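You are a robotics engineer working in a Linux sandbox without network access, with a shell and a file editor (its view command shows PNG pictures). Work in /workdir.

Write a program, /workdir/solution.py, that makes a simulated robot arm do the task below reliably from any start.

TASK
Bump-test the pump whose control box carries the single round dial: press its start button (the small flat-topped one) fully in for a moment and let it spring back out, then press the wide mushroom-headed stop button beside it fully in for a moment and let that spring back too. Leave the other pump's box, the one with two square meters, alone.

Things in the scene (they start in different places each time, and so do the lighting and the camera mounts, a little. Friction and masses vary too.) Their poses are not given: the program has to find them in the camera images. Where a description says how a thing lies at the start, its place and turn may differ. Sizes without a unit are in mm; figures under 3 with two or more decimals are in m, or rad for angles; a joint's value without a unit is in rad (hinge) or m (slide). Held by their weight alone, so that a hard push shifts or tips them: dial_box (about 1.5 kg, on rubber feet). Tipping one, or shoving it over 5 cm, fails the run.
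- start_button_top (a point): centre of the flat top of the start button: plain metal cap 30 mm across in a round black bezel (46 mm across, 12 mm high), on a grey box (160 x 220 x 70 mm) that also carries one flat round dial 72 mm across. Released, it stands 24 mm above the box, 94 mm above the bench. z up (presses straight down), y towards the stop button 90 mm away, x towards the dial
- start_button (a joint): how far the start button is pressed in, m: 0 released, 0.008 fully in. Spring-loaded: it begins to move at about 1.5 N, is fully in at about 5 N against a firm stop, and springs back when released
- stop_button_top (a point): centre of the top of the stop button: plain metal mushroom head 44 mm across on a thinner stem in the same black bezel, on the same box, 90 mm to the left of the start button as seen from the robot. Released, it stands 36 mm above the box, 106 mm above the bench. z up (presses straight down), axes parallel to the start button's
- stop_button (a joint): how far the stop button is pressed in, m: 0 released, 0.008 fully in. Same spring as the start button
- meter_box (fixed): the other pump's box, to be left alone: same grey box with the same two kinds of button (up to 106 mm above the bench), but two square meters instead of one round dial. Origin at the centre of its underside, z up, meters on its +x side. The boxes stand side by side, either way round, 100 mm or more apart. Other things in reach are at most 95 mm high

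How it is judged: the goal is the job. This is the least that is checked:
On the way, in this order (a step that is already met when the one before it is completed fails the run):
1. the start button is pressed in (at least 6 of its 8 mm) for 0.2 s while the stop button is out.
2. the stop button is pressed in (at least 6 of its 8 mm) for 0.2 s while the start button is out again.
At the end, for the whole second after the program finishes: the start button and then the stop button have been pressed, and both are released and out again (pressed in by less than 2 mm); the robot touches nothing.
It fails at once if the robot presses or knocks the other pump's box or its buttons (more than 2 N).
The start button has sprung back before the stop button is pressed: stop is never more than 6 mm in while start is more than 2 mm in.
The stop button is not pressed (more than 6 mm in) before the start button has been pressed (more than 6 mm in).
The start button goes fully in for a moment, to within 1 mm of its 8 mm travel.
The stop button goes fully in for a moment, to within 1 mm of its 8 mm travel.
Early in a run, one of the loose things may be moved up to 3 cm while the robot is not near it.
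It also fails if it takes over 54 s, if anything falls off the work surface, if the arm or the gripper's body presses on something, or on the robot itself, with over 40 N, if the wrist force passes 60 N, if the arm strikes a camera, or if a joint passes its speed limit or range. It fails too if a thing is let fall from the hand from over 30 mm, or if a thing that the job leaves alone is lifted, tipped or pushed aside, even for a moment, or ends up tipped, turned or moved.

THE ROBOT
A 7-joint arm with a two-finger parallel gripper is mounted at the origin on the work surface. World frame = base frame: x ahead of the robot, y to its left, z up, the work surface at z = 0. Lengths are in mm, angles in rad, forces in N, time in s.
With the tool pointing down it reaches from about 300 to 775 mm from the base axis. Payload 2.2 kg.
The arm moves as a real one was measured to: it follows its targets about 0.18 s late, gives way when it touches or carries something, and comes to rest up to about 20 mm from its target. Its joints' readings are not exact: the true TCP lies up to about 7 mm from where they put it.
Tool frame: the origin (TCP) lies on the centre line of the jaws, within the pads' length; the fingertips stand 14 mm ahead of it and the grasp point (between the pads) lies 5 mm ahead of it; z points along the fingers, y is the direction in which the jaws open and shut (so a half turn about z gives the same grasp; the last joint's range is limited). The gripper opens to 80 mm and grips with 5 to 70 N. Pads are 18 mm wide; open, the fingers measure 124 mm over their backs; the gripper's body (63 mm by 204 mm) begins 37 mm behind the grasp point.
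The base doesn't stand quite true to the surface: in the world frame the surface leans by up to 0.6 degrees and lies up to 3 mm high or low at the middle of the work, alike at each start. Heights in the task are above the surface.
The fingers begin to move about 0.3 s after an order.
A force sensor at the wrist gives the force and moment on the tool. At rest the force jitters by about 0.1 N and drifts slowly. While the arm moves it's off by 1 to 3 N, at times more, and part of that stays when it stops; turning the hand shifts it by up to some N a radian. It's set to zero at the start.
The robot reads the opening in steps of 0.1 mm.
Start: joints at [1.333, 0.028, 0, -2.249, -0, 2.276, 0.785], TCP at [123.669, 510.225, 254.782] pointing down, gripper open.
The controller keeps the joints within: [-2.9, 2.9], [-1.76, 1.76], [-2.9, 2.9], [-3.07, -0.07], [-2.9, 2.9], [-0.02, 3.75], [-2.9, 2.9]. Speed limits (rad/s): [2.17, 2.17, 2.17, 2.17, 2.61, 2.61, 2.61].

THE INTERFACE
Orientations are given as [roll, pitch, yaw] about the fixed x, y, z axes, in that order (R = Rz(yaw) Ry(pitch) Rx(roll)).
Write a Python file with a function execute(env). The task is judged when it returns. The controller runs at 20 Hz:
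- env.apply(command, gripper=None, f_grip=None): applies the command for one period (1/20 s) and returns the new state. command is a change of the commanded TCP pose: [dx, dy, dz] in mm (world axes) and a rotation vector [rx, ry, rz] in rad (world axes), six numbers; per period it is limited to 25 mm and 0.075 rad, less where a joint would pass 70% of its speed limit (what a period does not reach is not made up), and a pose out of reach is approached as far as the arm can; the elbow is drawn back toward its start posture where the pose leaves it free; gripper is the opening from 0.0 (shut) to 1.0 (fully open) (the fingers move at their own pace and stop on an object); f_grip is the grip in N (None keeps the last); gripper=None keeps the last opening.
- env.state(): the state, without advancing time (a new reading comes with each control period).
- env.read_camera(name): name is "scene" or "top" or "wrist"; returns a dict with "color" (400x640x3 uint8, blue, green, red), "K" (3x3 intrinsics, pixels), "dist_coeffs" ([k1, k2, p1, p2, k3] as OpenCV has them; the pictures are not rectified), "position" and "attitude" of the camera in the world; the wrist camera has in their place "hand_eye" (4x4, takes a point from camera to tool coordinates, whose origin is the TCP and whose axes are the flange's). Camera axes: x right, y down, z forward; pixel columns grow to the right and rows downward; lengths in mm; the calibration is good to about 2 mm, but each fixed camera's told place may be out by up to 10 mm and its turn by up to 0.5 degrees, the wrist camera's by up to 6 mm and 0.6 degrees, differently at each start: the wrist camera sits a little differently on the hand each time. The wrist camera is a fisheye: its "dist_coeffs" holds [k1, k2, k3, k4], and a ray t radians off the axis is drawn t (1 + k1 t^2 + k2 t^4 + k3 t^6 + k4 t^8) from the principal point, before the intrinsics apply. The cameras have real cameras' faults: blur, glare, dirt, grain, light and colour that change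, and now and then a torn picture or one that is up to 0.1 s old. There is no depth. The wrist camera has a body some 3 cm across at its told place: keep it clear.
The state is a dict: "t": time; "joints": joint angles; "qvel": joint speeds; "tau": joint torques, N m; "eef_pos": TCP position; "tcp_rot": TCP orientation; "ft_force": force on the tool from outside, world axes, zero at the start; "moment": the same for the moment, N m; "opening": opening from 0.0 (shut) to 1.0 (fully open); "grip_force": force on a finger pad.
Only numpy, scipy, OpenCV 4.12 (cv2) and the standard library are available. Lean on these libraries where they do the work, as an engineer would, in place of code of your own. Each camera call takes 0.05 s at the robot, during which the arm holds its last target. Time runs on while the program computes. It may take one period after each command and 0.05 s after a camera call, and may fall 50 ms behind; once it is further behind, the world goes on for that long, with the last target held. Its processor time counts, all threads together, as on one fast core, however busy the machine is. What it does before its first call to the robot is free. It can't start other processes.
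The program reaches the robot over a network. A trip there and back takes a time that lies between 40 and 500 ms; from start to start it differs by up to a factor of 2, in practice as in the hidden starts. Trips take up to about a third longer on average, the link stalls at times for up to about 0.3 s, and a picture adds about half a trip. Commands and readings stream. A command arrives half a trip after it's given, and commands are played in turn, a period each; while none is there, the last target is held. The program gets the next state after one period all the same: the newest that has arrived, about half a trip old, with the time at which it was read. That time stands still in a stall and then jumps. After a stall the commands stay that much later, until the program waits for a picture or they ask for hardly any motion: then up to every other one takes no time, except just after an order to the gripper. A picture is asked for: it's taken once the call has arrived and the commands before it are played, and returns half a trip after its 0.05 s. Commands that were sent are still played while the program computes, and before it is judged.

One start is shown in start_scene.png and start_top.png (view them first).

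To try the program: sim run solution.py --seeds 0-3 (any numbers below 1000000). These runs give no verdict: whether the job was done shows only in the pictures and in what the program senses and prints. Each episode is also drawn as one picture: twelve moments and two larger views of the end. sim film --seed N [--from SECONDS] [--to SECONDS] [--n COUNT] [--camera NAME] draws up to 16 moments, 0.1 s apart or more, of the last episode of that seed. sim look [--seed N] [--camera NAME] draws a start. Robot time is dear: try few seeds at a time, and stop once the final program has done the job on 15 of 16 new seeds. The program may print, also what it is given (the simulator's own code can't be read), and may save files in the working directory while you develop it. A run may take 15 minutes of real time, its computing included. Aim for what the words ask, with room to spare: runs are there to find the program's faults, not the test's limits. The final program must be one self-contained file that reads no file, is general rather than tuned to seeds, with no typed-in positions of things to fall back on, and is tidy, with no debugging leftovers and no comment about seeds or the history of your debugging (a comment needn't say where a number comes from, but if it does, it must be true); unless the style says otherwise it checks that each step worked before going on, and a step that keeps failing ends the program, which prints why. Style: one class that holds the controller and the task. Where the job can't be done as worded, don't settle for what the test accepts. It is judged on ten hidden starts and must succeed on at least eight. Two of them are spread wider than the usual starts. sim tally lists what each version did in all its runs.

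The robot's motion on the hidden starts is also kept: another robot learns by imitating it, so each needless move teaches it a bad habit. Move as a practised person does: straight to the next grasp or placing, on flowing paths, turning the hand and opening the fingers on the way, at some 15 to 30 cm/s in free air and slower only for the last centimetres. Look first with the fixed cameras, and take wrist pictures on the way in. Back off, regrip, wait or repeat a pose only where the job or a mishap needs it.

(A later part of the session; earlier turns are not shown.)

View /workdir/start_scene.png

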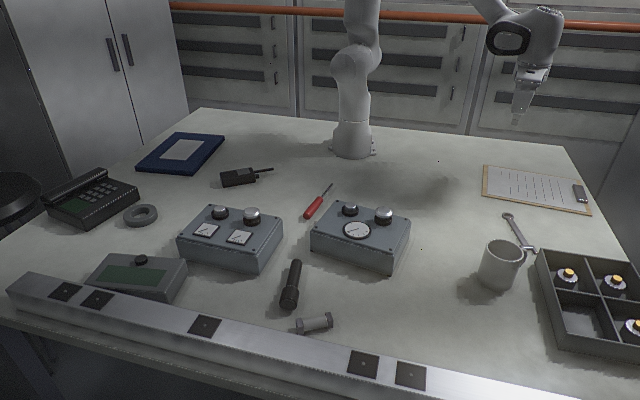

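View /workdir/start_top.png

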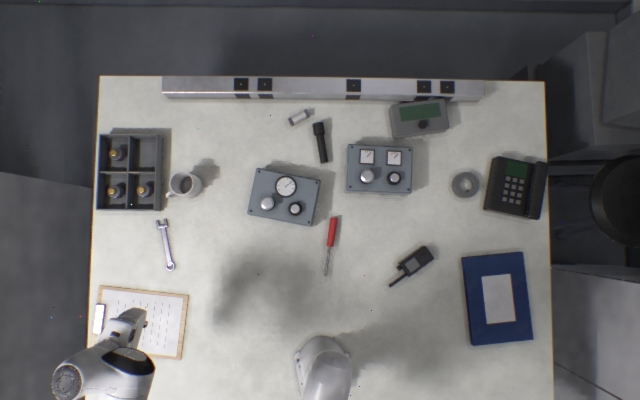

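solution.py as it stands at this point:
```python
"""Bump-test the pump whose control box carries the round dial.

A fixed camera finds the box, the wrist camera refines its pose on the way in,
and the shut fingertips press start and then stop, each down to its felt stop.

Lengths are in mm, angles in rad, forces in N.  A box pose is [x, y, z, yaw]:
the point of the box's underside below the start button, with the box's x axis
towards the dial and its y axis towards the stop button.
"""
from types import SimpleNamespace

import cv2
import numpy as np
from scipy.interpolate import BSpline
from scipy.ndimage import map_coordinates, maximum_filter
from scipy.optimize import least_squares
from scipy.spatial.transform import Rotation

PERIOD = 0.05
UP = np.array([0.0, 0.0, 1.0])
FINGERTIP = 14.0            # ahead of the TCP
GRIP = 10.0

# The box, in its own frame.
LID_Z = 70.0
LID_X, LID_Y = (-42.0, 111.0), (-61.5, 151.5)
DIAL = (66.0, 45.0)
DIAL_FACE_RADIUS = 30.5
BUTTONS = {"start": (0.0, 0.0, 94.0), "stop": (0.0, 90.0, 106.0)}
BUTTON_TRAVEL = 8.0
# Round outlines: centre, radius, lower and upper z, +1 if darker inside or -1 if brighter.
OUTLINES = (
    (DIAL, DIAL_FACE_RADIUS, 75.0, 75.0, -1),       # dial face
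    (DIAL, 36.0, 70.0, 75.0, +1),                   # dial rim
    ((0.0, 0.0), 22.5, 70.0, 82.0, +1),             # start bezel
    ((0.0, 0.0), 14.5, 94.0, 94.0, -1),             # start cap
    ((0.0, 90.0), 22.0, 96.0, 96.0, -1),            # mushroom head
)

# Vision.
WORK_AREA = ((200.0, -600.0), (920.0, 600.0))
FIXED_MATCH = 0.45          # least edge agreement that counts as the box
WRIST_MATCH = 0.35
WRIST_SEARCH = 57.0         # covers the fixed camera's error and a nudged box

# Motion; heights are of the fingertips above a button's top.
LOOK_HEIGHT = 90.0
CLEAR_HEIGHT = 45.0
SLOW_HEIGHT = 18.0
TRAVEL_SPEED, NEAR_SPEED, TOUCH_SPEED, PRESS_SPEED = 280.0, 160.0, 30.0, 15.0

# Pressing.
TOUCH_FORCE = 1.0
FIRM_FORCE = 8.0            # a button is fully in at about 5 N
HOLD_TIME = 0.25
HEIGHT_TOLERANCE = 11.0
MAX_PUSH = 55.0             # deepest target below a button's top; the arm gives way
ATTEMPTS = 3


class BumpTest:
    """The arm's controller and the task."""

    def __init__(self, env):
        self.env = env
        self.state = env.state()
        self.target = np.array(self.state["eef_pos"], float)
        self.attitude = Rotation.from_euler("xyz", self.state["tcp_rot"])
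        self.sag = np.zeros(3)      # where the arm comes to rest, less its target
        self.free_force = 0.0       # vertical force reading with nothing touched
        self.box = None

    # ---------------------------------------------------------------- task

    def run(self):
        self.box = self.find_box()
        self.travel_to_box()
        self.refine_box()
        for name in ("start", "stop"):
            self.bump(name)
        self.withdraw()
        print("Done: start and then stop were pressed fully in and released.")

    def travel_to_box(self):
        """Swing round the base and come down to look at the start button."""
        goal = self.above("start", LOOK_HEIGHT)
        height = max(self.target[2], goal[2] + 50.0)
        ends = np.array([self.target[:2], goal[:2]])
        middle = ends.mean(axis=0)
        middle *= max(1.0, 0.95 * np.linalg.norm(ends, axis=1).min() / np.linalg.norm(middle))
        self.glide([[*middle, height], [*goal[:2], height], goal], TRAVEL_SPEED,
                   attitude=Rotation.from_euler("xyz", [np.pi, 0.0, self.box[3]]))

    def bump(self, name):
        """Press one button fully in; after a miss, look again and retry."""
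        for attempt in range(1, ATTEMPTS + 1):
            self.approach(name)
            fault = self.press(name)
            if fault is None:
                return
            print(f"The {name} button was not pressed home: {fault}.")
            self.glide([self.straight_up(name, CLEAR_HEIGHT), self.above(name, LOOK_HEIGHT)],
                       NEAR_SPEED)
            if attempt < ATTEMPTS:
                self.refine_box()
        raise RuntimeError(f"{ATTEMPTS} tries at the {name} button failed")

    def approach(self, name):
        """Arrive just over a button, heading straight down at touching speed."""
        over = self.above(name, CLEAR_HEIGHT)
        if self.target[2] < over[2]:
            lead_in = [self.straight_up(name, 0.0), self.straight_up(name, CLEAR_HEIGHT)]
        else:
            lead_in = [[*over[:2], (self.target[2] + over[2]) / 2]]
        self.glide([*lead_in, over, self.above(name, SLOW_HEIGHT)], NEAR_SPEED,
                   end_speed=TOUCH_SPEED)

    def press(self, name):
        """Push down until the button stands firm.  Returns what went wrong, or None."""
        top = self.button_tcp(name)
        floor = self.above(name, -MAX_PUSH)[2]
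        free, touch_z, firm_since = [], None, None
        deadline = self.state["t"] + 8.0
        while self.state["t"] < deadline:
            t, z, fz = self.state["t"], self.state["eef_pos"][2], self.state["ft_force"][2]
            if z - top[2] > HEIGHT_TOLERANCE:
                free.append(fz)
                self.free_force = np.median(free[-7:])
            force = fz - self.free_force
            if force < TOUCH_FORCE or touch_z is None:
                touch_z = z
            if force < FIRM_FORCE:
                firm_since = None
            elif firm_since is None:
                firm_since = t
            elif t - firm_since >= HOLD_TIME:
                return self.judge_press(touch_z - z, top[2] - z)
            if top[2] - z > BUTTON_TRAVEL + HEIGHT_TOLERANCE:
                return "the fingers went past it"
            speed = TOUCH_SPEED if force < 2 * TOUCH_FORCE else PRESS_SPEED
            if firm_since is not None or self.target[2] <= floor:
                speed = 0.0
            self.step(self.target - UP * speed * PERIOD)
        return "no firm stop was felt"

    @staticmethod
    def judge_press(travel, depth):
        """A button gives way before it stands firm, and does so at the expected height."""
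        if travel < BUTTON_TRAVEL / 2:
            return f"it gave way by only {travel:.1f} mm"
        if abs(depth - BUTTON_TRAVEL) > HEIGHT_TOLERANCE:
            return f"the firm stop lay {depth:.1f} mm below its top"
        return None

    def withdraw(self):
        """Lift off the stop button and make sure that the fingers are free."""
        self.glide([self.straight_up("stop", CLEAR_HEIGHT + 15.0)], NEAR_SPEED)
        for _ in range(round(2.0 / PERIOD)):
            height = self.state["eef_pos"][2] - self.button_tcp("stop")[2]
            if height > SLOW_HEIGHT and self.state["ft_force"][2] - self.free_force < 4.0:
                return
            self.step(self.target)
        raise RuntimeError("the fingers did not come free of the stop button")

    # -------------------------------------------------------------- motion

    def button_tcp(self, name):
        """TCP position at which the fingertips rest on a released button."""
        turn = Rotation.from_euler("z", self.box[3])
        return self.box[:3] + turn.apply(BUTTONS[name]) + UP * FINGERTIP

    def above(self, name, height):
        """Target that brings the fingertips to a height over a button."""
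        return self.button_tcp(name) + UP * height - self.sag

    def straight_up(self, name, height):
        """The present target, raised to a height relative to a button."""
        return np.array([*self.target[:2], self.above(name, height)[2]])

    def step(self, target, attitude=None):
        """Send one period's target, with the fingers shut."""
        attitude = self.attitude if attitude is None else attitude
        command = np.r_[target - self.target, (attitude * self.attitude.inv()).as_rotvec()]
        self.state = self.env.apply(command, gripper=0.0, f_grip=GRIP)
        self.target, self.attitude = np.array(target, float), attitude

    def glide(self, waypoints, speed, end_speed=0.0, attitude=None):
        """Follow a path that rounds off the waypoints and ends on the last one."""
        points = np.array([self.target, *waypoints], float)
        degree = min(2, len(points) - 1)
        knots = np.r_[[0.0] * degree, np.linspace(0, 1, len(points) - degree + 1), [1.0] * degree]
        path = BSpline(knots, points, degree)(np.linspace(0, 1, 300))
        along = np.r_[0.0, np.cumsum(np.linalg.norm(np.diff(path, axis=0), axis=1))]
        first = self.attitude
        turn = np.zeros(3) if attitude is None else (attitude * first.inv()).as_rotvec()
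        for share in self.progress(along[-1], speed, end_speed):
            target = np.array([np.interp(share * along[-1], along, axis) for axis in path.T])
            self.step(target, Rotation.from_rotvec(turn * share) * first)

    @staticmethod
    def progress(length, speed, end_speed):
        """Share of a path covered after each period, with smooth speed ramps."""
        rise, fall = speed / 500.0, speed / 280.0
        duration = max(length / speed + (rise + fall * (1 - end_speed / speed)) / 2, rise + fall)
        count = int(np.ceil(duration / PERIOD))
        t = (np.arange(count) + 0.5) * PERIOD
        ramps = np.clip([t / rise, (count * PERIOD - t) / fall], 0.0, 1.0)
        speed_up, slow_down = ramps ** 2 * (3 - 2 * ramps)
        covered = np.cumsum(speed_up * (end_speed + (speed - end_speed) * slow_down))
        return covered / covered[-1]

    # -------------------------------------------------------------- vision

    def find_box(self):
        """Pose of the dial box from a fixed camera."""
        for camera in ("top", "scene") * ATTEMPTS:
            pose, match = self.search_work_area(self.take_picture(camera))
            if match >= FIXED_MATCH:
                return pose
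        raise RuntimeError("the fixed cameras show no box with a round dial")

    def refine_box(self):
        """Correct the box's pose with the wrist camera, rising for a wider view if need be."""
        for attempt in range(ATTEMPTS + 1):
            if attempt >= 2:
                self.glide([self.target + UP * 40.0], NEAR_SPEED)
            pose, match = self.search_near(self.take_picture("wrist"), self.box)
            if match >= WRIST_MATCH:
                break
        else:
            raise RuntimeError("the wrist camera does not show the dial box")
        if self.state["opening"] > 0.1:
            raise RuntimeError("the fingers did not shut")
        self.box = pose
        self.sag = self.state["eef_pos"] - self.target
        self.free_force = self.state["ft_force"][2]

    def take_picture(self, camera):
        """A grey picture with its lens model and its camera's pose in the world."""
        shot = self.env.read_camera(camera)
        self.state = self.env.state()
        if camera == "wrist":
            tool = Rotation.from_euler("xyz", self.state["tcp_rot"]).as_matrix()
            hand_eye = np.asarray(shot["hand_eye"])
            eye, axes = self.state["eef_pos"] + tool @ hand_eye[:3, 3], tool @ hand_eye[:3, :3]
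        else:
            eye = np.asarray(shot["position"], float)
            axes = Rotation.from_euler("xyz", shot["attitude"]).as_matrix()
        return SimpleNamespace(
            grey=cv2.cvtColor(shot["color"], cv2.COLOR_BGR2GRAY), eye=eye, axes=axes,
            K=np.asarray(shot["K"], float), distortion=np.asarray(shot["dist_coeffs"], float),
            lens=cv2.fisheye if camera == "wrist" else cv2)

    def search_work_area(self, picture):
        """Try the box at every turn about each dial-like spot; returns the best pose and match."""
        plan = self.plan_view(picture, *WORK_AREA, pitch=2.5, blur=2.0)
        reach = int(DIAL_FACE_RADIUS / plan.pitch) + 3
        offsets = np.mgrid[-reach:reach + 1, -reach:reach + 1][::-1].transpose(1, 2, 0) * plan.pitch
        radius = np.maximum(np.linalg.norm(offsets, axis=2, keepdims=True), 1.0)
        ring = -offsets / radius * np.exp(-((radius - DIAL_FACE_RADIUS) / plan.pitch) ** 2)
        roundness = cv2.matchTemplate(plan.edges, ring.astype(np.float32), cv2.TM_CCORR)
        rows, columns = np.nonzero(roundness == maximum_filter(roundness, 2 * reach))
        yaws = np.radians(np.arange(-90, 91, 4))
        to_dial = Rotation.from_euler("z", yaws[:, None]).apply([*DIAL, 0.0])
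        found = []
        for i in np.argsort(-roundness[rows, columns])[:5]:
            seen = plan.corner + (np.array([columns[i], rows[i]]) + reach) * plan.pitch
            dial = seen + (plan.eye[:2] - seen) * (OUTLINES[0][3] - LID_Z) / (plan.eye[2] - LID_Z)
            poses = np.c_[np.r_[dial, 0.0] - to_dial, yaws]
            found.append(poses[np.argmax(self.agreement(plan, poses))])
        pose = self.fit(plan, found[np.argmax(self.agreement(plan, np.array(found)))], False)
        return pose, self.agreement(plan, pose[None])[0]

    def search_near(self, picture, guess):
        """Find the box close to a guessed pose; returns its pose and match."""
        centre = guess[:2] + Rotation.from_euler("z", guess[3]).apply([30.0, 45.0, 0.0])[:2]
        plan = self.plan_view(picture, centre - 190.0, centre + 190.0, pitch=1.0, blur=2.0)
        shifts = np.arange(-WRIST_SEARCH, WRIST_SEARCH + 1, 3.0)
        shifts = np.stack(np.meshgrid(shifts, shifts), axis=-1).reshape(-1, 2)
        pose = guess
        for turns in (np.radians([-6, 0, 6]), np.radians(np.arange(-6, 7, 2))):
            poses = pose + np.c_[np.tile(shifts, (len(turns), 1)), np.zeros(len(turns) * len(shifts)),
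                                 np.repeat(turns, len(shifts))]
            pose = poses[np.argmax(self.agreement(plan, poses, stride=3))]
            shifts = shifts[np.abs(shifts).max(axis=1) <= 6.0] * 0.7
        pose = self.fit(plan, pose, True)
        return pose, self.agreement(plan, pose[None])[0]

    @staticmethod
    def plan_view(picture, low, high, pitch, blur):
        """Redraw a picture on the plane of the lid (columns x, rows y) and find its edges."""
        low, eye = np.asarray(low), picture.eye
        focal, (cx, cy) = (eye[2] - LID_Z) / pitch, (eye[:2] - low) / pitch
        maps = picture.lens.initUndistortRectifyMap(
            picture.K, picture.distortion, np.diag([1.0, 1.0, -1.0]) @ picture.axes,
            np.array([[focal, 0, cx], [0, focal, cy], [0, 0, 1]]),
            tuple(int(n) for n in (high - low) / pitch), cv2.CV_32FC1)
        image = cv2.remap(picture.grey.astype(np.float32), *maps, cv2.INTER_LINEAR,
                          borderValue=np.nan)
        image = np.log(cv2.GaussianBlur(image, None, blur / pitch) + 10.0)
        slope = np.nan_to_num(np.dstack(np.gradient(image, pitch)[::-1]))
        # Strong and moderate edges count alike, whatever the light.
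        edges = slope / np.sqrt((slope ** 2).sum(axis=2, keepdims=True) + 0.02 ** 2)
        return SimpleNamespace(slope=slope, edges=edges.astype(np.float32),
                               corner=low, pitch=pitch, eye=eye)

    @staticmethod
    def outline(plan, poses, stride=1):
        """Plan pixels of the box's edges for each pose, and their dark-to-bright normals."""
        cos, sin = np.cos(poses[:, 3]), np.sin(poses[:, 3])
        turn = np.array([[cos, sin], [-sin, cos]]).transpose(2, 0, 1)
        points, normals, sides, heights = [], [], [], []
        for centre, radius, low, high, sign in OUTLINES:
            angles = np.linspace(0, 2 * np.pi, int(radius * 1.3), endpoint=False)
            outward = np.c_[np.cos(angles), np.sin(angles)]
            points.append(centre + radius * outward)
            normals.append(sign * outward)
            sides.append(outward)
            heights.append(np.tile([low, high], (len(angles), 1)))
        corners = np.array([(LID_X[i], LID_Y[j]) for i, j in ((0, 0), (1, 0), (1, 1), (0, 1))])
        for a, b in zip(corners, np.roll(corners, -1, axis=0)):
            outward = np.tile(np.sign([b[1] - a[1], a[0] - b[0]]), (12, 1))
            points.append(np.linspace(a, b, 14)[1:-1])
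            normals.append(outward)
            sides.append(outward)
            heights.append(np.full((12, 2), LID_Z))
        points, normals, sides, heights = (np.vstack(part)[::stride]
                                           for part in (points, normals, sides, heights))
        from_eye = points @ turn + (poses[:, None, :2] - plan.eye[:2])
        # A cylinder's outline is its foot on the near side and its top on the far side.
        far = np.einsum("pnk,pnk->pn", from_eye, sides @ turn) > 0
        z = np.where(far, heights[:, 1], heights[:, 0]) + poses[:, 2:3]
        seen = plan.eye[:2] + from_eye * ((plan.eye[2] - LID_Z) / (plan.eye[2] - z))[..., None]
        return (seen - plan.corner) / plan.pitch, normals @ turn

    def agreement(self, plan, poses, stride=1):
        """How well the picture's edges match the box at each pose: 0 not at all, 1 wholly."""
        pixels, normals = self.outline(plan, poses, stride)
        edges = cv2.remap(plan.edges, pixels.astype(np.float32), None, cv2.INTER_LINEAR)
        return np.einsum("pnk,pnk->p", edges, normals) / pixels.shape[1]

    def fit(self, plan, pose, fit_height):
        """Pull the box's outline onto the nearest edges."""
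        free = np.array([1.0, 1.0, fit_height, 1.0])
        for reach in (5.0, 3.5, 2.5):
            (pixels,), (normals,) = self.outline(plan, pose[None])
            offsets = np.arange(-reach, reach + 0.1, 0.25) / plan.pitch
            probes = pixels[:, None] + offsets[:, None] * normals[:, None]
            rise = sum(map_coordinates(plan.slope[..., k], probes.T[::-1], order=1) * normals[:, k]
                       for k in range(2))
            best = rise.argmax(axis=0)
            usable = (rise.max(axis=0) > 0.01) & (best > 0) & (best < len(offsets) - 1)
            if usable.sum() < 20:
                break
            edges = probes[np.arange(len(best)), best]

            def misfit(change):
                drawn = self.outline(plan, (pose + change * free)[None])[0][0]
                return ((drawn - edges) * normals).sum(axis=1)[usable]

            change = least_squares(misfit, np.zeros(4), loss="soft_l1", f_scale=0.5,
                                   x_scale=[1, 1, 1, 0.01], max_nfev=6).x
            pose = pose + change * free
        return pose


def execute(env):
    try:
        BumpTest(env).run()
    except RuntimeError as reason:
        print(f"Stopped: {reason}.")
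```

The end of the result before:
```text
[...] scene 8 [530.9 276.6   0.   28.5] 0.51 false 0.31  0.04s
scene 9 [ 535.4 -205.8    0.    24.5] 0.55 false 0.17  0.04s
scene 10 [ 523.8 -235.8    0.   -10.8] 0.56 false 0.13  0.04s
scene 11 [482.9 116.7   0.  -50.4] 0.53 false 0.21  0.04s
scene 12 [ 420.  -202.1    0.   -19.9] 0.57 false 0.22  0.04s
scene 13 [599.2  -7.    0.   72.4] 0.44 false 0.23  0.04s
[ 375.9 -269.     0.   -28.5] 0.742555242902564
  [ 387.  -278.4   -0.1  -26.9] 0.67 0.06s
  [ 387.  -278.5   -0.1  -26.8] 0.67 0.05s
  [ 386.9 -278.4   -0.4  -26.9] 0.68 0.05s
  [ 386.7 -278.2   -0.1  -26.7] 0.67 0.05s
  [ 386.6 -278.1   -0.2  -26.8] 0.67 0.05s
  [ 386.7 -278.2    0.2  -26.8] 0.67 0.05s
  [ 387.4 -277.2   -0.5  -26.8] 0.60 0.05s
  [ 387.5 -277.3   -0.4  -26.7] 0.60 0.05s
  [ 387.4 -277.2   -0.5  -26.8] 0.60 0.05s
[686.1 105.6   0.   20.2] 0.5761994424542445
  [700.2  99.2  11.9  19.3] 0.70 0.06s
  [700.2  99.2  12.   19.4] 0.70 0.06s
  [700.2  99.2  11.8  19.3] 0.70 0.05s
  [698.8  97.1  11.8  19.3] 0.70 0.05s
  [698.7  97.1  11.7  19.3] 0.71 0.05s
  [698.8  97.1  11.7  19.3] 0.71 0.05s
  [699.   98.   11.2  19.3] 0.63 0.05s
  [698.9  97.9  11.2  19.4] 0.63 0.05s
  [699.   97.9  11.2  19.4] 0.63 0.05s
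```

```bash
cd /workdir; python3 - <<'E'
s=open('solution.py').read()
s=s.replace("""        yaws = np.radians(np.arange(-90, 91, 4))
        to_dial = Rotation.from_euler("z", yaws[:, None]).apply([*DIAL, 0.0])
""","""        dx, dy, degrees = np.mgrid[-3:4:3, -3:4:3, -81:82:3].reshape(3, -1)
        yaws = np.radians(degrees)
        to_dial = Rotation.from_euler("z", yaws[:, None]).apply([*DIAL, 0.0]) + np.c_[dx, dy, 0 * dx]
""")
s=s.replace("""found.append(poses[np.argmax(self.agreement(plan, poses))])
        pose = self.fit(plan, found[np.argmax(self.agreement(plan, np.array(found)))], False)
        return pose, self.agreement(plan, pose[None])[0]
""","""found.append(self.best_pose(plan, poses))
        pose = self.fit(plan, self.best_pose(plan, np.array(found)), fit_height=False)
        agreement = self.agreement(plan, pose[None])[0]
        # The other box has the same buttons and lid, so the dial's face must match by itself.
        return pose, min(agreement.mean(), agreement[:FACE_POINTS].mean())
""")
s=s.replace("pose = poses[np.argmax(self.agreement(plan, poses, stride=3))]","pose = self.best_pose(plan, poses, stride=3)")
s=s.replace("""pose = self.fit(plan, pose, True)
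        return pose, self.agreement(plan, pose[None])[0]""","""pose = self.fit(plan, pose, fit_height=True)
        return pose, self.agreement(plan, pose[None]).mean()""")
s=s.replace('''"""How well the picture's edges match the box at each pose: 0 not at all, 1 wholly."""''','''"""For each pose and outline point, how well the picture's edge matches: 1 at best."""''')
s=s.replace('''np.einsum("pnk,pnk->p", edges, normals) / pixels.shape[1]
''','''np.einsum("pnk,pnk->pn", edges, normals)

    def best_pose(self, plan, poses, stride=1):
        return poses[np.argmax(self.agreement(plan, poses, stride).mean(axis=1))]
''')
s=s.replace("int(radius * 1.3)","int(radius * POINTS_PER_RADIUS)")
s=s.replace("# Vision.\n","# Vision.\nPOINTS_PER_RADIUS = 1.3     # outline points on a circle, per mm of its radius\nFACE_POINTS = int(DIAL_FACE_RADIUS * POINTS_PER_RADIUS)\n")
open('solution.py','w').write(s)
E
OMP_NUM_THREADS=1 python3 tv.py | awk '/^top|^scene/{print $1,$2,$(NF-4),$(NF-3),$(NF-1),$NF}' | column -c 200
cat > wrap.txt <<'E'

import pickle,os,time
_exec=execute
class _W:
    def __init__(s,env): s.e=env;s.log=[];s.pics=[];s.ev=[]
    def state(s): return s.e.state()
    def apply(s,*a,**k):
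        st=s.e.apply(*a,**k); s.log.append(dict(st,cmd=s.b.target+a[0][:3],ph=s.ph)); return st
    def read_camera(s,n):
        c=s.e.read_camera(n); s.pics.append((n,c,s.e.state(),len(s.log))); return c
def execute(env):
    w=_W(env); b=w.b=BumpTest(w); w.ph=''
    def hook(n):
        f=getattr(b,n)
        def g(*a):
            if n in('press','approach','withdraw','travel_to_box'): w.ph=n+' '+''.join(a)
            r=f(*a)
            if n.startswith('search'): print(n,np.round(r[0]*[1,1,1,57.3],1),round(r[1],2))
            if n=='judge_press': print('travel,depth',np.round(a,1),r)
            if n=='press':
                e=b.state['eef_pos']-b.button_tcp(a[0]); print(a[0],'err',np.round(e,1),'F',np.round(b.state['ft_force'],1),'t',round(b.state['t'],1),r); w.ev.append((a[0],b.button_tcp(a[0]),b.sag))
            return r
        setattr(b,n,g)
    for n in('search_work_area','search_near','judge_press','press','approach','withdraw','travel_to_box'):hook(n)
    try: b.run()
    except RuntimeError as e: print('STOP',e)
    print('sag',np.round(b.sag,1))
    if EXTRA: w.read_camera('wrist')
    pickle.dump(dict(log=w.log,pics=w.pics,ev=w.ev,box=b.box),open(f'd/r_{int(time.time())}_{int(b.box[0])}_{int(b.box[1])}.pkl','wb'))
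EXTRA=True
E
cat solution.py wrap.txt > dbg.py; sim run dbg.py --seeds 42; sim run dbg.py --seeds 11;sim run dbg.py --seeds 24
```

```text
seed 42: ran (13.72 s, 0.16 s of it while the program computed)
  peaks (forces smoothed over 0.04 s; joint_speed as a share of its limit): {'wrist_N': 15.63, 'joint_speed': 0.28}
  printed:
    search_work_area [ 6.450e+02  2.152e+02  0.000e+00 -4.000e-01] 0.66
    search_near [644.8 221.2   9.1  -0. ] 0.66
    travel,depth [ 9.5 10.5] None
    start err [ -0.8   0.8 -10.5] F [-5.3 -2.3 11.7] t 7.0 None
    travel,depth [ 9.6 10.2] None
    stop err [ -0.8   0.6 -10.2] F [-4.5 -2.5  9.3] t 10.7 None
    Done: start and then stop were pressed fully in and released.
    sag [-5.8 -1.  -3.2]
seed 42 drawn, picture: /workdir/pics/film_5_42.png
1 run
seed 11: ran (13.22 s, 0.14 s of it while the program computed)
  peaks (forces smoothed over 0.04 s; joint_speed as a share of its limit): {'wrist_N': 21.85, 'joint_speed': 0.22}
  printed:
    search_work_area [452.2 109.4   0.  -47.2] 0.7
    search_near [462.9 110.7   2.7 -47.1] 0.67
    travel,depth [9.8 6.4] None
    start err [-0.6  1.7 -6.4] F [-8.1 -0.7 16.5] t 6.7 None
    travel,depth [8.3 5.8] None
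    stop err [ 0.4  0.1 -5.8] F [-6.4 -0.8 11.5] t 10.2 None
    Done: start and then stop were pressed fully in and released.
    sag [-6.4 -1.8 -1.9]
seed 11 drawn, picture: /workdir/pics/film_6_11.png
1 run
seed 24: ran (14.07 s, 0.15 s of it while the program computed)
  peaks (forces smoothed over 0.04 s; joint_speed as a share of its limit): {'wrist_N': 14.96, 'joint_speed': 0.22}
  printed:
    search_work_area [ 477.1 -321.2    0.     6.3] 0.68
    search_near [ 490.6 -331.9    1.4    6.1] 0.6
    travel,depth [10.   5.4] None
    start err [ 1.   1.6 -5.4] F [-4.7  4.4 12.7] t 7.8 None
    travel,depth [8.5 6.1] None
    stop err [ 6.3 -2.8 -6.1] F [-3.5  2.9 11.6] t 11.2 None
    Done: start and then stop were pressed fully in and released.
    sag [-5.3  4.9 -1.9]
seed 24 drawn, picture: /workdir/pics/film_7_24.png
1 run
bash: column: command not found
```

```bash
cd /workdir; cat > a2.py <<'E'
import pickle,glob,cv2,numpy as np,sys
np.set_printoptions(precision=1,suppress=True,linewidth=200)
for f in sorted(glob.glob('d/r_*'))[-int(sys.argv[1]):]:
    d=pickle.load(open(f,'rb')); print(f)
    for i,l in enumerate(d['log']):
        if 'travel' in l['ph'] or i%3: continue
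        e=d['ev'][0 if 'start' in l['ph'] else -1]
        print(l['ph'],'%.2f'%l['t'],'cmd',l['cmd']+e[2]-e[1],'eef',l['eef_pos']-e[1],'F',l['ft_force'])
E
python3 a2.py 2
```

View /workdir/pics/film_7_24.png

```text
d/r_1799224174_462_110.pkl
approach start 3.97 cmd [-14.8  -2.8  82.7] eef [-16.1  -3.2  86.1] F [-0.3  1.3  0.3]
approach start 4.08 cmd [-5.3 -1.  69.4] eef [-16.1  -3.3  86.1] F [-0.5  1.3  0.2]
approach start 4.28 cmd [ 0.   0.  49.7] eef [-16.1  -3.2  86.2] F [-0.3  1.2  0.3]
approach start 4.41 cmd [ 0.  -0.  33.1] eef [-16.   -3.   86.1] F [-0.5  1.   0.6]
approach start 4.58 cmd [ 0. -0. 23.] eef [-11.6  -1.7  81.5] F [-0.9  1.2  0.6]
approach start 4.72 cmd [ 0.  0. 18.] eef [-5.2  0.2 67.6] F [-0.2  1.2  0.7]
press start 4.88 cmd [ 0.   0.  13.5] eef [-2.3  1.3 45.1] F [ 0.3  1.3 -0.3]
press start 5.03 cmd [0. 0. 9.] eef [-1.7  1.7 28.7] F [-0.2  0.9 -0.2]
press start 5.18 cmd [0.  0.  4.5] eef [-1.2  1.6 21.2] F [-0.4  1.3  0.1]
press start 5.33 cmd [0. 0. 0.] eef [-0.8  1.5 18.1] F [-0.8  1.2 -0.1]
press start 5.47 cmd [ 0.   0.  -4.5] eef [-0.6  1.5 15.4] F [-0.6  1.1  0. ]
press start 5.62 cmd [ 0.  0. -9.] eef [-0.5  1.6 11.4] F [-0.4  1.3  0.4]
press start 5.78 cmd [  0.    0.  -13.5] eef [-0.6  1.6  6.5] F [-0.4  0.8  0.4]
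press start 5.93 cmd [  0.   0. -18.] eef [-0.8  1.6  1.6] F [-0.5  1.1  2. ]
press start 6.06 cmd [  0.    0.  -22.5] eef [-0.7  1.6 -0.9] F [-1.4  1.1  2.8]
press start 6.22 cmd [  0.    0.  -24.8] eef [-0.7  1.6 -3.3] F [-1.9  0.8  3.8]
press start 6.38 cmd [  0.   0. -27.] eef [-0.7  1.7 -6. ] F [-2.8  0.4  5.3]
press start 6.52 cmd [  0.    0.  -27.8] eef [-0.6  1.7 -6.3] F [-7.5 -0.6 14.4]
press start 6.67 cmd [  0.    0.  -27.8] eef [-0.6  1.7 -6.4] F [-7.9 -0.7 16.1]
approach stop 6.83 cmd [-66.  -61.2 -38.6] eef [-66.6 -59.5 -18.5] F [-8.6 -1.  17.2]
approach stop 6.93 cmd [-66.  -61.2 -25.6] eef [-66.5 -59.5 -18.5] F [-8.9 -1.  18.1]
approach stop 7.13 cmd [-66.  -61.2  -3. ] eef [-66.5 -59.5 -18.6] F [-9.8 -1.2 19.6]
approach stop 7.27 cmd [-66.  -61.2  20. ] eef [-66.5 -59.5 -18.5] F [-9.7 -1.1 18.9]
approach stop 7.43 cmd [-58.4 -54.2  38.9] eef [-66.4 -59.5 -18.1] F [-8.8 -1.3  9.9]
approach stop 7.58 cmd [-42.2 -39.1  44.5] eef [-66.3 -59.6 -15.4] F [-4.5 -0.6  2.5]
approach stop 7.72 cmd [-25.3 -23.5  44.6] eef [-63.  -58.1  -2.1] F [-0.3  0.7 -0.7]
approach stop 7.88 cmd [-10.2  -9.4  39.7] eef [-57.3 -54.1  20.1] F [-1.   0.4  0.8]
approach stop 8.03 cmd [-1.9 -1.8 29.4] eef [-47.2 -44.7  39.4] F [-0.3  0.7  0.6]
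approach stop 8.16 cmd [-0.1 -0.1 21.2] eef [-36.5 -33.5  48.9] F [0.1 1.  0.7]
press stop 8.32 cmd [ 0.   0.  16.5] eef [-20.8 -18.3  50.4] F [-0.2  0.8  0.5]
press stop 8.47 cmd [ 0.  0. 12.] eef [-8.2 -6.6 41.6] F [0.4 1.6 0.1]
press stop 8.61 cmd [0.  0.  7.5] eef [-2.7 -1.5 29.8] F [-0.5  1.3  0.1]
press stop 8.78 cmd [0. 0. 3.] eef [-0.6 -0.5 19.3] F [-0.3  1.2 -0. ]
press stop 8.92 cmd [ 0.   0.  -1.5] eef [-0.1 -0.4 15.5] F [-0.3  0.8  0.3]
press stop 9.07 cmd [ 0.  0. -6.] eef [ 0.1 -0.4 12.5] F [-0.5  0.8  0.2]
press stop 9.18 cmd [  0.    0.  -10.5] eef [ 0.2 -0.4  9.9] F [-0.2  0.8  0.6]
press stop 9.38 cmd [  0.   0. -15.] eef [ 0.2 -0.1  4.1] F [-0.6  1.4  0.2]
press stop 9.53 cmd [  0.    0.  -19.5] eef [ 0.2 -0.   0.2] F [-1.3  0.8  2. ]
press stop 9.68 cmd [  0.    0.  -22.5] eef [ 0.2 -0.  -1.7] F [-1.5  0.9  3.6]
press stop 9.82 cmd [  0.    0.  -24.8] eef [ 0.3  0.  -4. ] F [-2.1  0.6  4.3]
press stop 9.97 cmd [  0.    0.  -26.2] eef [ 0.4  0.1 -5.8] F [-6.6 -1.1 11.2]
press stop 10.13 cmd [  0.    0.  -26.2] eef [ 0.4  0.1 -5.8] F [-6.3 -0.8 11.4]
withdraw  10.23 cmd [  0.   0. -25.] eef [ 0.4  0.1 -5.8] F [-6.2 -1.  11.5]
withdraw  10.41 cmd [  0.    0.  -11.8] eef [ 0.4  0.1 -5.8] F [-6.3 -0.9 12. ]
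withdraw  10.57 cmd [ 0.   0.  11.1] eef [ 0.4  0.1 -5.8] F [-6.2 -0.8 12.1]
withdraw  10.73 cmd [ 0.   0.  33.7] eef [ 0.4  0.1 -5.8] F [-6.1 -1.  12.1]
withdraw  10.88 cmd [ 0.   0.  50.6] eef [ 0.5  0.2 -5.5] F [-4.9 -0.6  5.4]
withdraw  11.03 cmd [ 0.   0.  58.6] eef [ 1.7  0.7 -0. ] F [-2.5  0.1  1.6]
withdraw  11.17 cmd [ 0.  0. 60.] eef [ 5.2  2.7 14. ] F [-0.4  1.8  0.2]
d/r_1799224188_490_-331.pkl
approach start 5.28 cmd [-16.6  13.7  84.1] eef [-18.1  14.8  87.3] F [0.3 0.9 0. ]
approach start 5.45 cmd [-6.9  5.7 71.8] eef [-17.9  14.9  87.4] F [ 0.3  1.  -0.2]
approach start 5.60 cmd [ 0.  0. 52.] eef [-17.4  15.3  87.1] F [ 0.3  0.8 -0.3]
approach start 5.75 cmd [ 0.   0.  34.2] eef [-14.9  13.2  85.4] F [-0.3  0.7  0.7]
approach start 5.89 cmd [ 0.  -0.  23.4] eef [-8.7  7.2 77.2] F [0.5 1.5 0.9]
approach start 6.05 cmd [ 0.  0. 18.] eef [-2.9  2.  56. ] F [0.8 0.9 0.1]
press start 6.20 cmd [ 0.   0.  13.5] eef [-1.4  1.  34.4] F [-0.   0.3 -0.9]
press start 6.34 cmd [0. 0. 9.] eef [-0.9  0.9 22.6] F [ 0.2  0.5 -0.8]
press start 6.48 cmd [0.  0.  4.5] eef [-0.2  0.9 18.3] F [ 0.3  0.8 -0.2]
press start 6.65 cmd [0. 0. 0.] eef [ 0.3  0.9 15.9] F [0.7 0.7 0.3]
press start 6.79 cmd [ 0.   0.  -4.5] eef [ 0.7  1.1 12.7] F [ 0.1  0.5 -0.3]
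press start 6.92 cmd [ 0.  0. -9.] eef [0.9 1.4 8.8] F [0.7 0.6 0.1]
press start 7.10 cmd [  0.    0.  -13.5] eef [1.1 1.8 2.8] F [0.2 0.8 1.4]
press start 7.25 cmd [  0.    0.  -17.2] eef [1.1 1.7 0. ] F [-0.6  1.3  2.7]
press start 7.38 cmd [  0.    0.  -19.5] eef [ 1.   1.7 -1.4] F [-0.9  1.8  3.4]
press start 7.53 cmd [  0.    0.  -21.7] eef [ 1.   1.7 -4. ] F [-1.1  1.8  4.6]
press start 7.70 cmd [  0.    0.  -22.5] eef [ 1.1  1.6 -5.3] F [-4.5  4.2 12.1]
press start 7.85 cmd [  0.    0.  -22.5] eef [ 1.   1.6 -5.4] F [-4.7  4.4 12.7]
approach stop 8.00 cmd [  9.6 -89.5 -30.7] eef [ 10.6 -87.9 -17.4] F [-4.5  4.6 13.4]
approach stop 8.12 cmd [  9.6 -89.5 -12.8] eef [ 10.6 -87.9 -17.4] F [-4.7  4.5 13.4]
approach stop 8.29 cmd [  9.6 -89.5  10.6] eef [ 10.5 -88.  -17.3] F [-4.7  4.7 12.7]
approach stop 8.45 cmd [  9.3 -86.1  33.1] eef [ 10.6 -88.1 -16.9] F [-3.3  3.9  4.7]
approach stop 8.60 cmd [  7.1 -65.8  43.3] eef [ 11.6 -88.8 -12. ] F [-1.9  2.6  1.2]
approach stop 8.74 cmd [  4.6 -42.8  45. ] eef [ 15.1 -91.4   3.6] F [ 0.5  0.6 -0.6]
approach stop 8.90 cmd [  2.2 -20.4  42.2] eef [ 18.3 -89.3  26.6] F [0.5 0.1 0.5]
approach stop 9.05 cmd [ 0.6 -5.1 33.2] eef [ 21.1 -75.3  41.3] F [0.3 0.2 0.6]
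approach stop 9.20 cmd [ 0.1 -0.5 23.4] eef [ 19.1 -51.2  43.3] F [1.  0.7 0.1]
approach stop 9.34 cmd [ 0.  0. 18.] eef [ 16.2 -27.7  39.6] F [0.5 1.6 0.1]
press stop 9.50 cmd [ 0.   0.  13.5] eef [ 13.2 -10.3  30.7] F [0.7 0.9 0.2]
press stop 9.64 cmd [0. 0. 9.] eef [ 9.1 -4.6 23.6] F [ 0.8  0.7 -0.2]
press stop 9.79 cmd [0.  0.  4.5] eef [ 6.6 -3.6 20.3] F [-0.5  0.9  0.1]
press stop 9.94 cmd [0. 0. 0.] eef [ 6.  -3.4 17.7] F [0.5 1.1 0.4]
press stop 10.09 cmd [ 0.   0.  -4.5] eef [ 5.8 -3.5 13.7] F [0.6 0.3 0.3]
press stop 10.25 cmd [ 0.  0. -9.] eef [ 5.9 -3.3  8.5] F [0.1 0.7 0.4]
press stop 10.40 cmd [  0.    0.  -13.5] eef [ 6.  -2.9  3.7] F [ 0.3  0.7 -0.3]
press stop 10.54 cmd [  0.   0. -18.] eef [ 6.1 -2.9  0.2] F [-0.5  0.7  1.9]
press stop 10.70 cmd [  0.   0. -21.] eef [ 6.2 -2.8 -2. ] F [-0.6  1.2  3.1]
press stop 10.85 cmd [  0.    0.  -23.2] eef [ 6.2 -2.8 -4.3] F [-0.6  1.5  4.3]
press stop 10.98 cmd [  0.    0.  -24.7] eef [ 6.3 -2.8 -6.1] F [-3.8  3.2 10.4]
press stop 11.12 cmd [  0.    0.  -24.7] eef [ 6.3 -2.8 -6.1] F [-3.5  3.1 11.3]
withdraw  11.29 cmd [  0.    0.  -24.6] eef [ 6.3 -2.8 -6.1] F [-3.4  3.1 11.8]
withdraw  11.44 cmd [  0.    0.  -16.6] eef [ 6.3 -2.8 -6.2] F [-3.5  3.1 12.4]
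withdraw  11.59 cmd [-0.   0.   4.3] eef [ 6.3 -2.8 -6.2] F [-3.7  3.2 12.5]
withdraw  11.75 cmd [ 0.   0.  27.1] eef [ 6.3 -2.8 -6.1] F [-3.6  3.1 12. ]
withdraw  11.90 cmd [ 0.   0.  46.1] eef [ 6.6 -3.  -5.4] F [-3.   2.7  4.4]
withdraw  12.03 cmd [ 0.   0.  56.9] eef [ 6.9 -3.1  0.1] F [-1.5  1.2  0.4]
withdraw  12.20 cmd [ 0.  0. 60.] eef [ 8.3 -3.6 20.3] F [ 0.5  0.7 -0.6]
```

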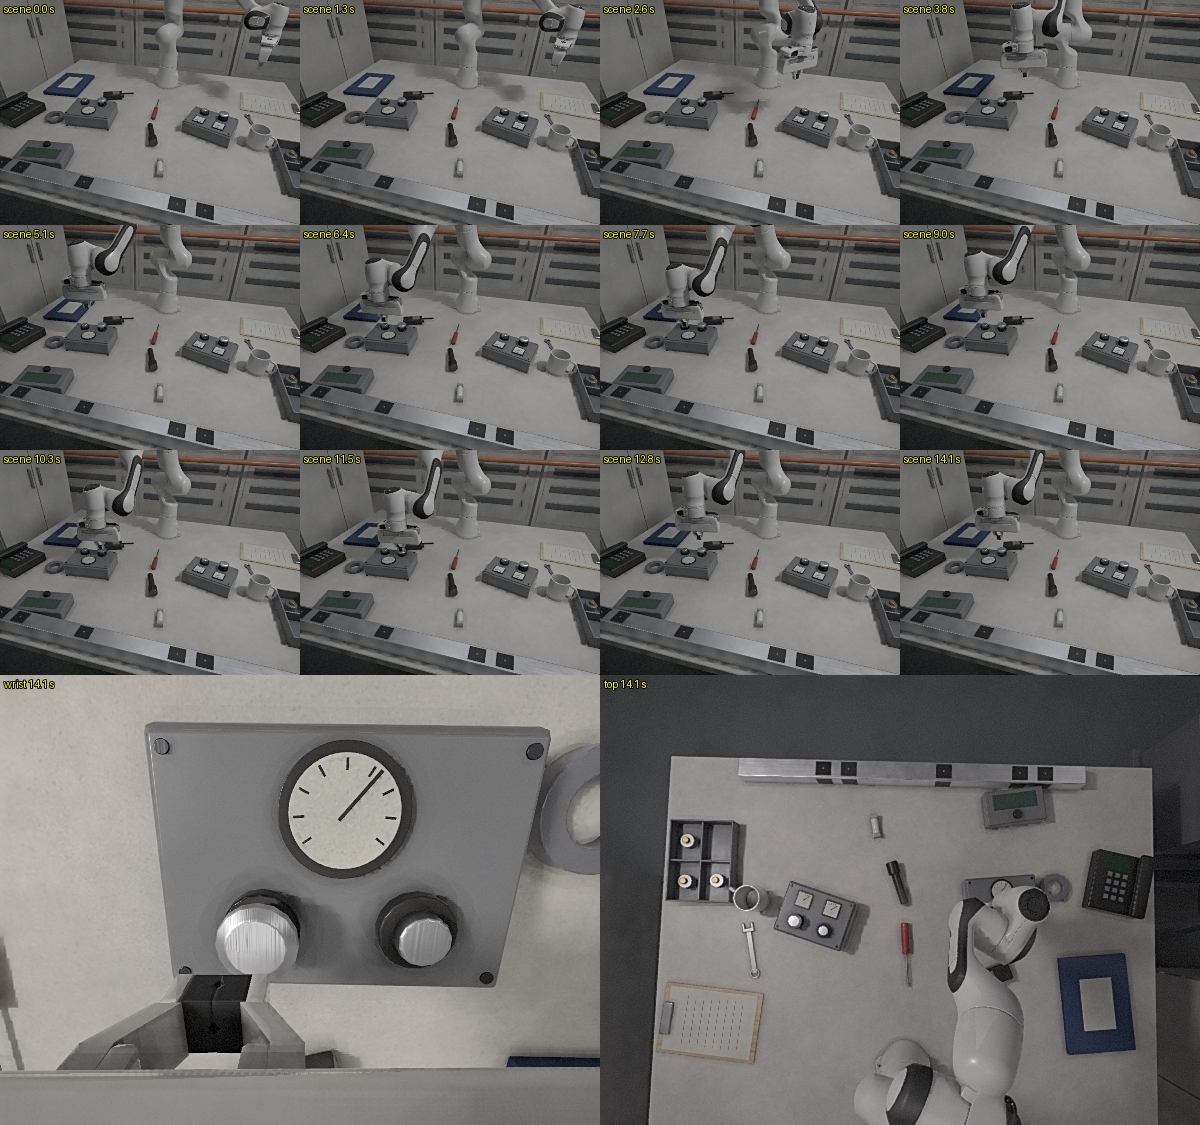

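```bash
cd /workdir; python3 - <<'E'
s=open('solution.py').read()
a=s.index("    def press(self, name):");b=s.index("    @staticmethod\n    def judge_press")
s=s[:a]+'''    def press(self, name):
        """Push down until the button stands firm.  Returns what went wrong, or None."""
        top = self.button_tcp(name)
        level = self.above(name, 0.0)
        free, touch_height, firm_since, force = [], None, None, 0.0
        deadline = self.state["t"] + PRESS_TIMEOUT
        while self.state["t"] < deadline:
            t, fz = self.state["t"], self.state["ft_force"][2]
            error = self.state["eef_pos"] - top
            height = error[2]
            if height > HEIGHT_TOLERANCE:
                free.append(fz)
                self.free_force = np.median(free[-7:])
                touch_height = height
            elif free:      # readings lag: until one is clear, they may be of the last press
                force = fz - self.free_force
                if force < TOUCH_FORCE:
                    touch_height = height
                if force < FIRM_FORCE:
                    firm_since = None
                elif firm_since is None:
                    firm_since = t
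                elif t - firm_since >= HOLD_TIME:
                    return self.judge_press(touch_height - height, -height)
                if -height > BUTTON_TRAVEL + HEIGHT_TOLERANCE:
                    return "the fingers went past it"

            push = level[2] - self.target[2]
            if firm_since is not None or push >= (MAX_PUSH if free else 0.0):
                speed = 0.0
            elif force > 2 * TOUCH_FORCE or push > 2 * BUTTON_TRAVEL:
                speed = PRESS_SPEED
            else:
                speed = TOUCH_SPEED
            move = -UP * speed * PERIOD
            # Joint friction leaves the hand a little aside: centre it before it touches.
            if free and push < 3.0 and height < SLOW_HEIGHT + 4.0 and np.hypot(*error[:2]) < 15.0:
                move[:2] = np.clip((level - error - self.target)[:2], -1.5, 1.5)
            self.step(self.target + move)
        return "no firm stop was felt"

'''+s[b:]
s=s.replace("MAX_PUSH = 55.0 ","MAX_PUSH = 45.0 ").replace("HOLD_TIME = 0.25\n","HOLD_TIME = 0.25\nPRESS_TIMEOUT = 6.0\n")
s=s.replace("CLEAR_HEIGHT = 45.0\nSLOW_HEIGHT = 18.0","CLEAR_HEIGHT = 48.0\nSLOW_HEIGHT = 22.0")
s=s.replace("        self.free_force = self.state[\"ft_force\"][2]\n\n    def take","\n    def take")
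s=s.replace("HEIGHT_TOLERANCE = 11.0","HEIGHT_TOLERANCE = 11.0     # on the wrist camera's estimate of a button's height")
open('solution.py','w').write(s)
E
OMP_NUM_THREADS=1 python3 tv.py | grep -E '^top|^scene' | sed 's/\[.*\]//' | paste - - - -
python3 - <<'E'
import pickle,glob,solution as S,tv
for f in sorted(glob.glob('d/g*.pkl')):
  g=pickle.load(open(f,'rb'))
  for c in('top','scene'):
    b=S.BumpTest(tv.E(g[c],g['s']));p,m=b.search_work_area(b.take_picture(c));print(c,p*[1,1,1,57.3],m)
E
cat solution.py wrap.txt > dbg.py; sim run dbg.py --seeds 24; sim run dbg.py --seeds 100-103
```

```text
top 2  0.64 false 0.22  0.08s	top 3  0.60 false 0.16  0.08s	top 4  0.74 false 0.13  0.07s	top 5  0.56 false 0.17  0.07s
top 6  0.75 false 0.14  0.07s	top 7  0.63 false 0.17  0.08s	top 8  0.62 false 0.17  0.08s	top 9  0.71 false 0.20  0.08s
top 10  0.71 false 0.23  0.08s	top 11  0.75 false 0.19  0.08s	top 12  0.64 false 0.18  0.08s	top 13  0.67 false 0.20  0.08s
top 14  0.63 false 0.12  0.07s	top 15  0.69 false 0.23  0.08s	top 16  0.72 false 0.18  0.08s	top 17  0.60 false 0.14  0.08s
top 18  0.73 false 0.12  0.08s	top 19  0.67 false 0.20  0.09s	top 20  0.71 false 0.19  0.08s	top 21  0.50 false 0.12  0.08s
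top 22  0.54 false 0.11  0.09s	top 23  0.66 false 0.14  0.08s	top 24  0.66 false 0.17  0.08s	top 25  0.68 false 0.16  0.09s
top 26  0.77 false 0.10  0.09s	top 27  0.71 false 0.17  0.09s	top 28  0.68 false 0.30  0.08s	top 29  0.60 false 0.17  0.09s
top 30  0.64 false 0.20  0.09s	top 31  0.70 false 0.15  0.08s	top 32  0.58 false 0.16  0.08s	top 33  0.45 false 0.34  0.08s
top 34  0.71 false 0.25  0.08s	top 35  0.51 false 0.11  0.08s	top 36  0.50 false 0.11  0.08s	top 37  0.66 false 0.29  0.08s
top 38  0.61 false 0.16  0.08s	top 39  0.60 false 0.10  0.08s	top 40  0.67 false 0.20  0.09s	top 41  0.46 false 0.10  0.08s
top 42  0.53 false 0.17  0.08s	top 43  0.53 false 0.19  0.08s	top 44  0.60 false 0.11  0.08s	top 45  0.55 false 0.18  0.08s
top 46  0.73 false 0.15  0.08s	top 47  0.53 false 0.14  0.08s	top 48  0.51 false 0.10  0.08s	top 49  0.66 false 0.11  0.09s
scene 2  0.60 false 0.28  0.08s	scene 3  0.61 false 0.16  0.08s	scene 4  0.36 false 0.16  0.09s	scene 5  0.53 false 0.20  0.08s
scene 6  0.53 false 0.21  0.08s	scene 7  0.53 false 0.16  0.08s	scene 8  0.51 false 0.31  0.08s	scene 9  0.55 false 0.17  0.08s
scene 10  0.54 false 0.15  0.08s	scene 11  0.54 false 0.20  0.08s	scene 12  0.57 false 0.19  0.08s	scene 13  0.46 false 0.19  0.08s
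top [ 562.6 -351.     0.    10.9] 0.7102056485448599
scene [ 581.  -357.5    0.     7.9] 0.5185224043078848
top [503.5 192.3   0.  -22.6] 0.5857921529050754
scene [475.6 189.3   0.  -22.3] 0.5413347745463617
seed 24: ran (14.32 s, 0.14 s of it while the program computed)
  peaks (forces smoothed over 0.04 s; joint_speed as a share of its limit): {'wrist_N': 15.25, 'joint_speed': 0.22}
  printed:
    search_work_area [ 477.1 -321.2    0.     6.3] 0.68
    search_near [ 490.6 -331.9    1.4    6.1] 0.6
    travel,depth [9.  5.4] None
    start err [ 0.5  0.7 -5.4] F [-4.5  4.5 12.9] t 8.0 None
    travel,depth [9.2 5.8] None
    stop err [ 0.4  0.3 -5.8] F [-3.9  2.9 10.9] t 11.5 None
    Done: start and then stop were pressed fully in and released.
    sag [-5.3  4.9 -1.9]
seed 24 drawn, picture: /workdir/pics/film_8_24.png
1 run
seed 100: ran (13.93 s, 0.17 s of it while the program computed)
  peaks (forces smoothed over 0.04 s; joint_speed as a share of its limit): {'wrist_N': 14.5, 'joint_speed': 0.24}
  printed:
    search_work_area [582.2 169.8   0.  -37.8] 0.68
    search_near [587.7 186.    7.  -38.1] 0.69
    travel,depth [9.5 9.2] None
    start err [-0.1  0.2 -9.2] F [-6.  -0.1 12.1] t 7.0 None
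    travel,depth [8.6 8.6] None
    stop err [-0.6 -0.1 -8.6] F [-5.5 -0.1 11.2] t 11.1 None
    Done: start and then stop were pressed fully in and released.
    sag [-6.2 -1.6 -3. ]
seed 101: ran (15.95 s, 0.17 s of it while the program computed)
  peaks (forces smoothed over 0.04 s; joint_speed as a share of its limit): {'wrist_N': 17.62, 'joint_speed': 0.22}
  printed:
    search_work_area [ 5.015e+02 -3.002e+02  0.000e+00 -5.000e-01] 0.66
    search_near [ 502.  -302.4    5.3    0.9] 0.71
    travel,depth [8.6 9.2] None
    start err [ 0.4  0.8 -9.2] F [-3.4  3.2 13. ] t 8.5 None
    travel,depth [9.  9.7] None
    stop err [ 2.6 -0.7 -9.7] F [-1.8  1.3 11.5] t 12.8 None
    Done: start and then stop were pressed fully in and released.
    sag [-5.4  4.4 -2. ]
seed 102: ran (12.41 s, 0.16 s of it while the program computed)
  peaks (forces smoothed over 0.04 s; joint_speed as a share of its limit): {'wrist_N': 17.04, 'joint_speed': 0.18}
  printed:
    search_work_area [477.7 257.3   0.  -17.3] 0.62
    search_near [ 4.763e+02  2.507e+02 -4.000e-01 -1.700e+01] 0.69
    travel,depth [10.5  2.5] None
    start err [ 2.3  1.6 -2.5] F [-4.6 -2.7 13.9] t 6.2 None
    travel,depth [8.1 1.9] None
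    stop err [-0.3  0.5 -1.9] F [-4.1 -2.4  9.8] t 9.6 None
    Done: start and then stop were pressed fully in and released.
    sag [-5.1 -3.2 -2.5]
seed 103: ran (14.34 s, 0.17 s of it while the program computed)
  peaks (forces smoothed over 0.04 s; joint_speed as a share of its limit): {'wrist_N': 16.47, 'joint_speed': 0.21}
  printed:
    search_work_area [ 534.9 -205.3    0.    18.8] 0.8
    search_near [ 535.3 -227.6    2.9   18.7] 0.7
    travel,depth [8.6 6.6] None
    start err [ 1.   0.6 -6.6] F [-5.6  1.9 12.6] t 7.8 None
    travel,depth [8.7 7.2] None
    stop err [ 0.5  0.1 -7.2] F [-4.4  0.2  9.9] t 11.5 None
    Done: start and then stop were pressed fully in and released.
    sag [-6.2  3.6 -2.1]
seed 100 drawn, picture: /workdir/pics/film_12_100.png
seed 101 drawn, picture: /workdir/pics/film_12_101.png
seed 102 drawn, picture: /workdir/pics/film_12_102.png
seed 103 drawn, picture: /workdir/pics/film_12_103.png
4 run
```

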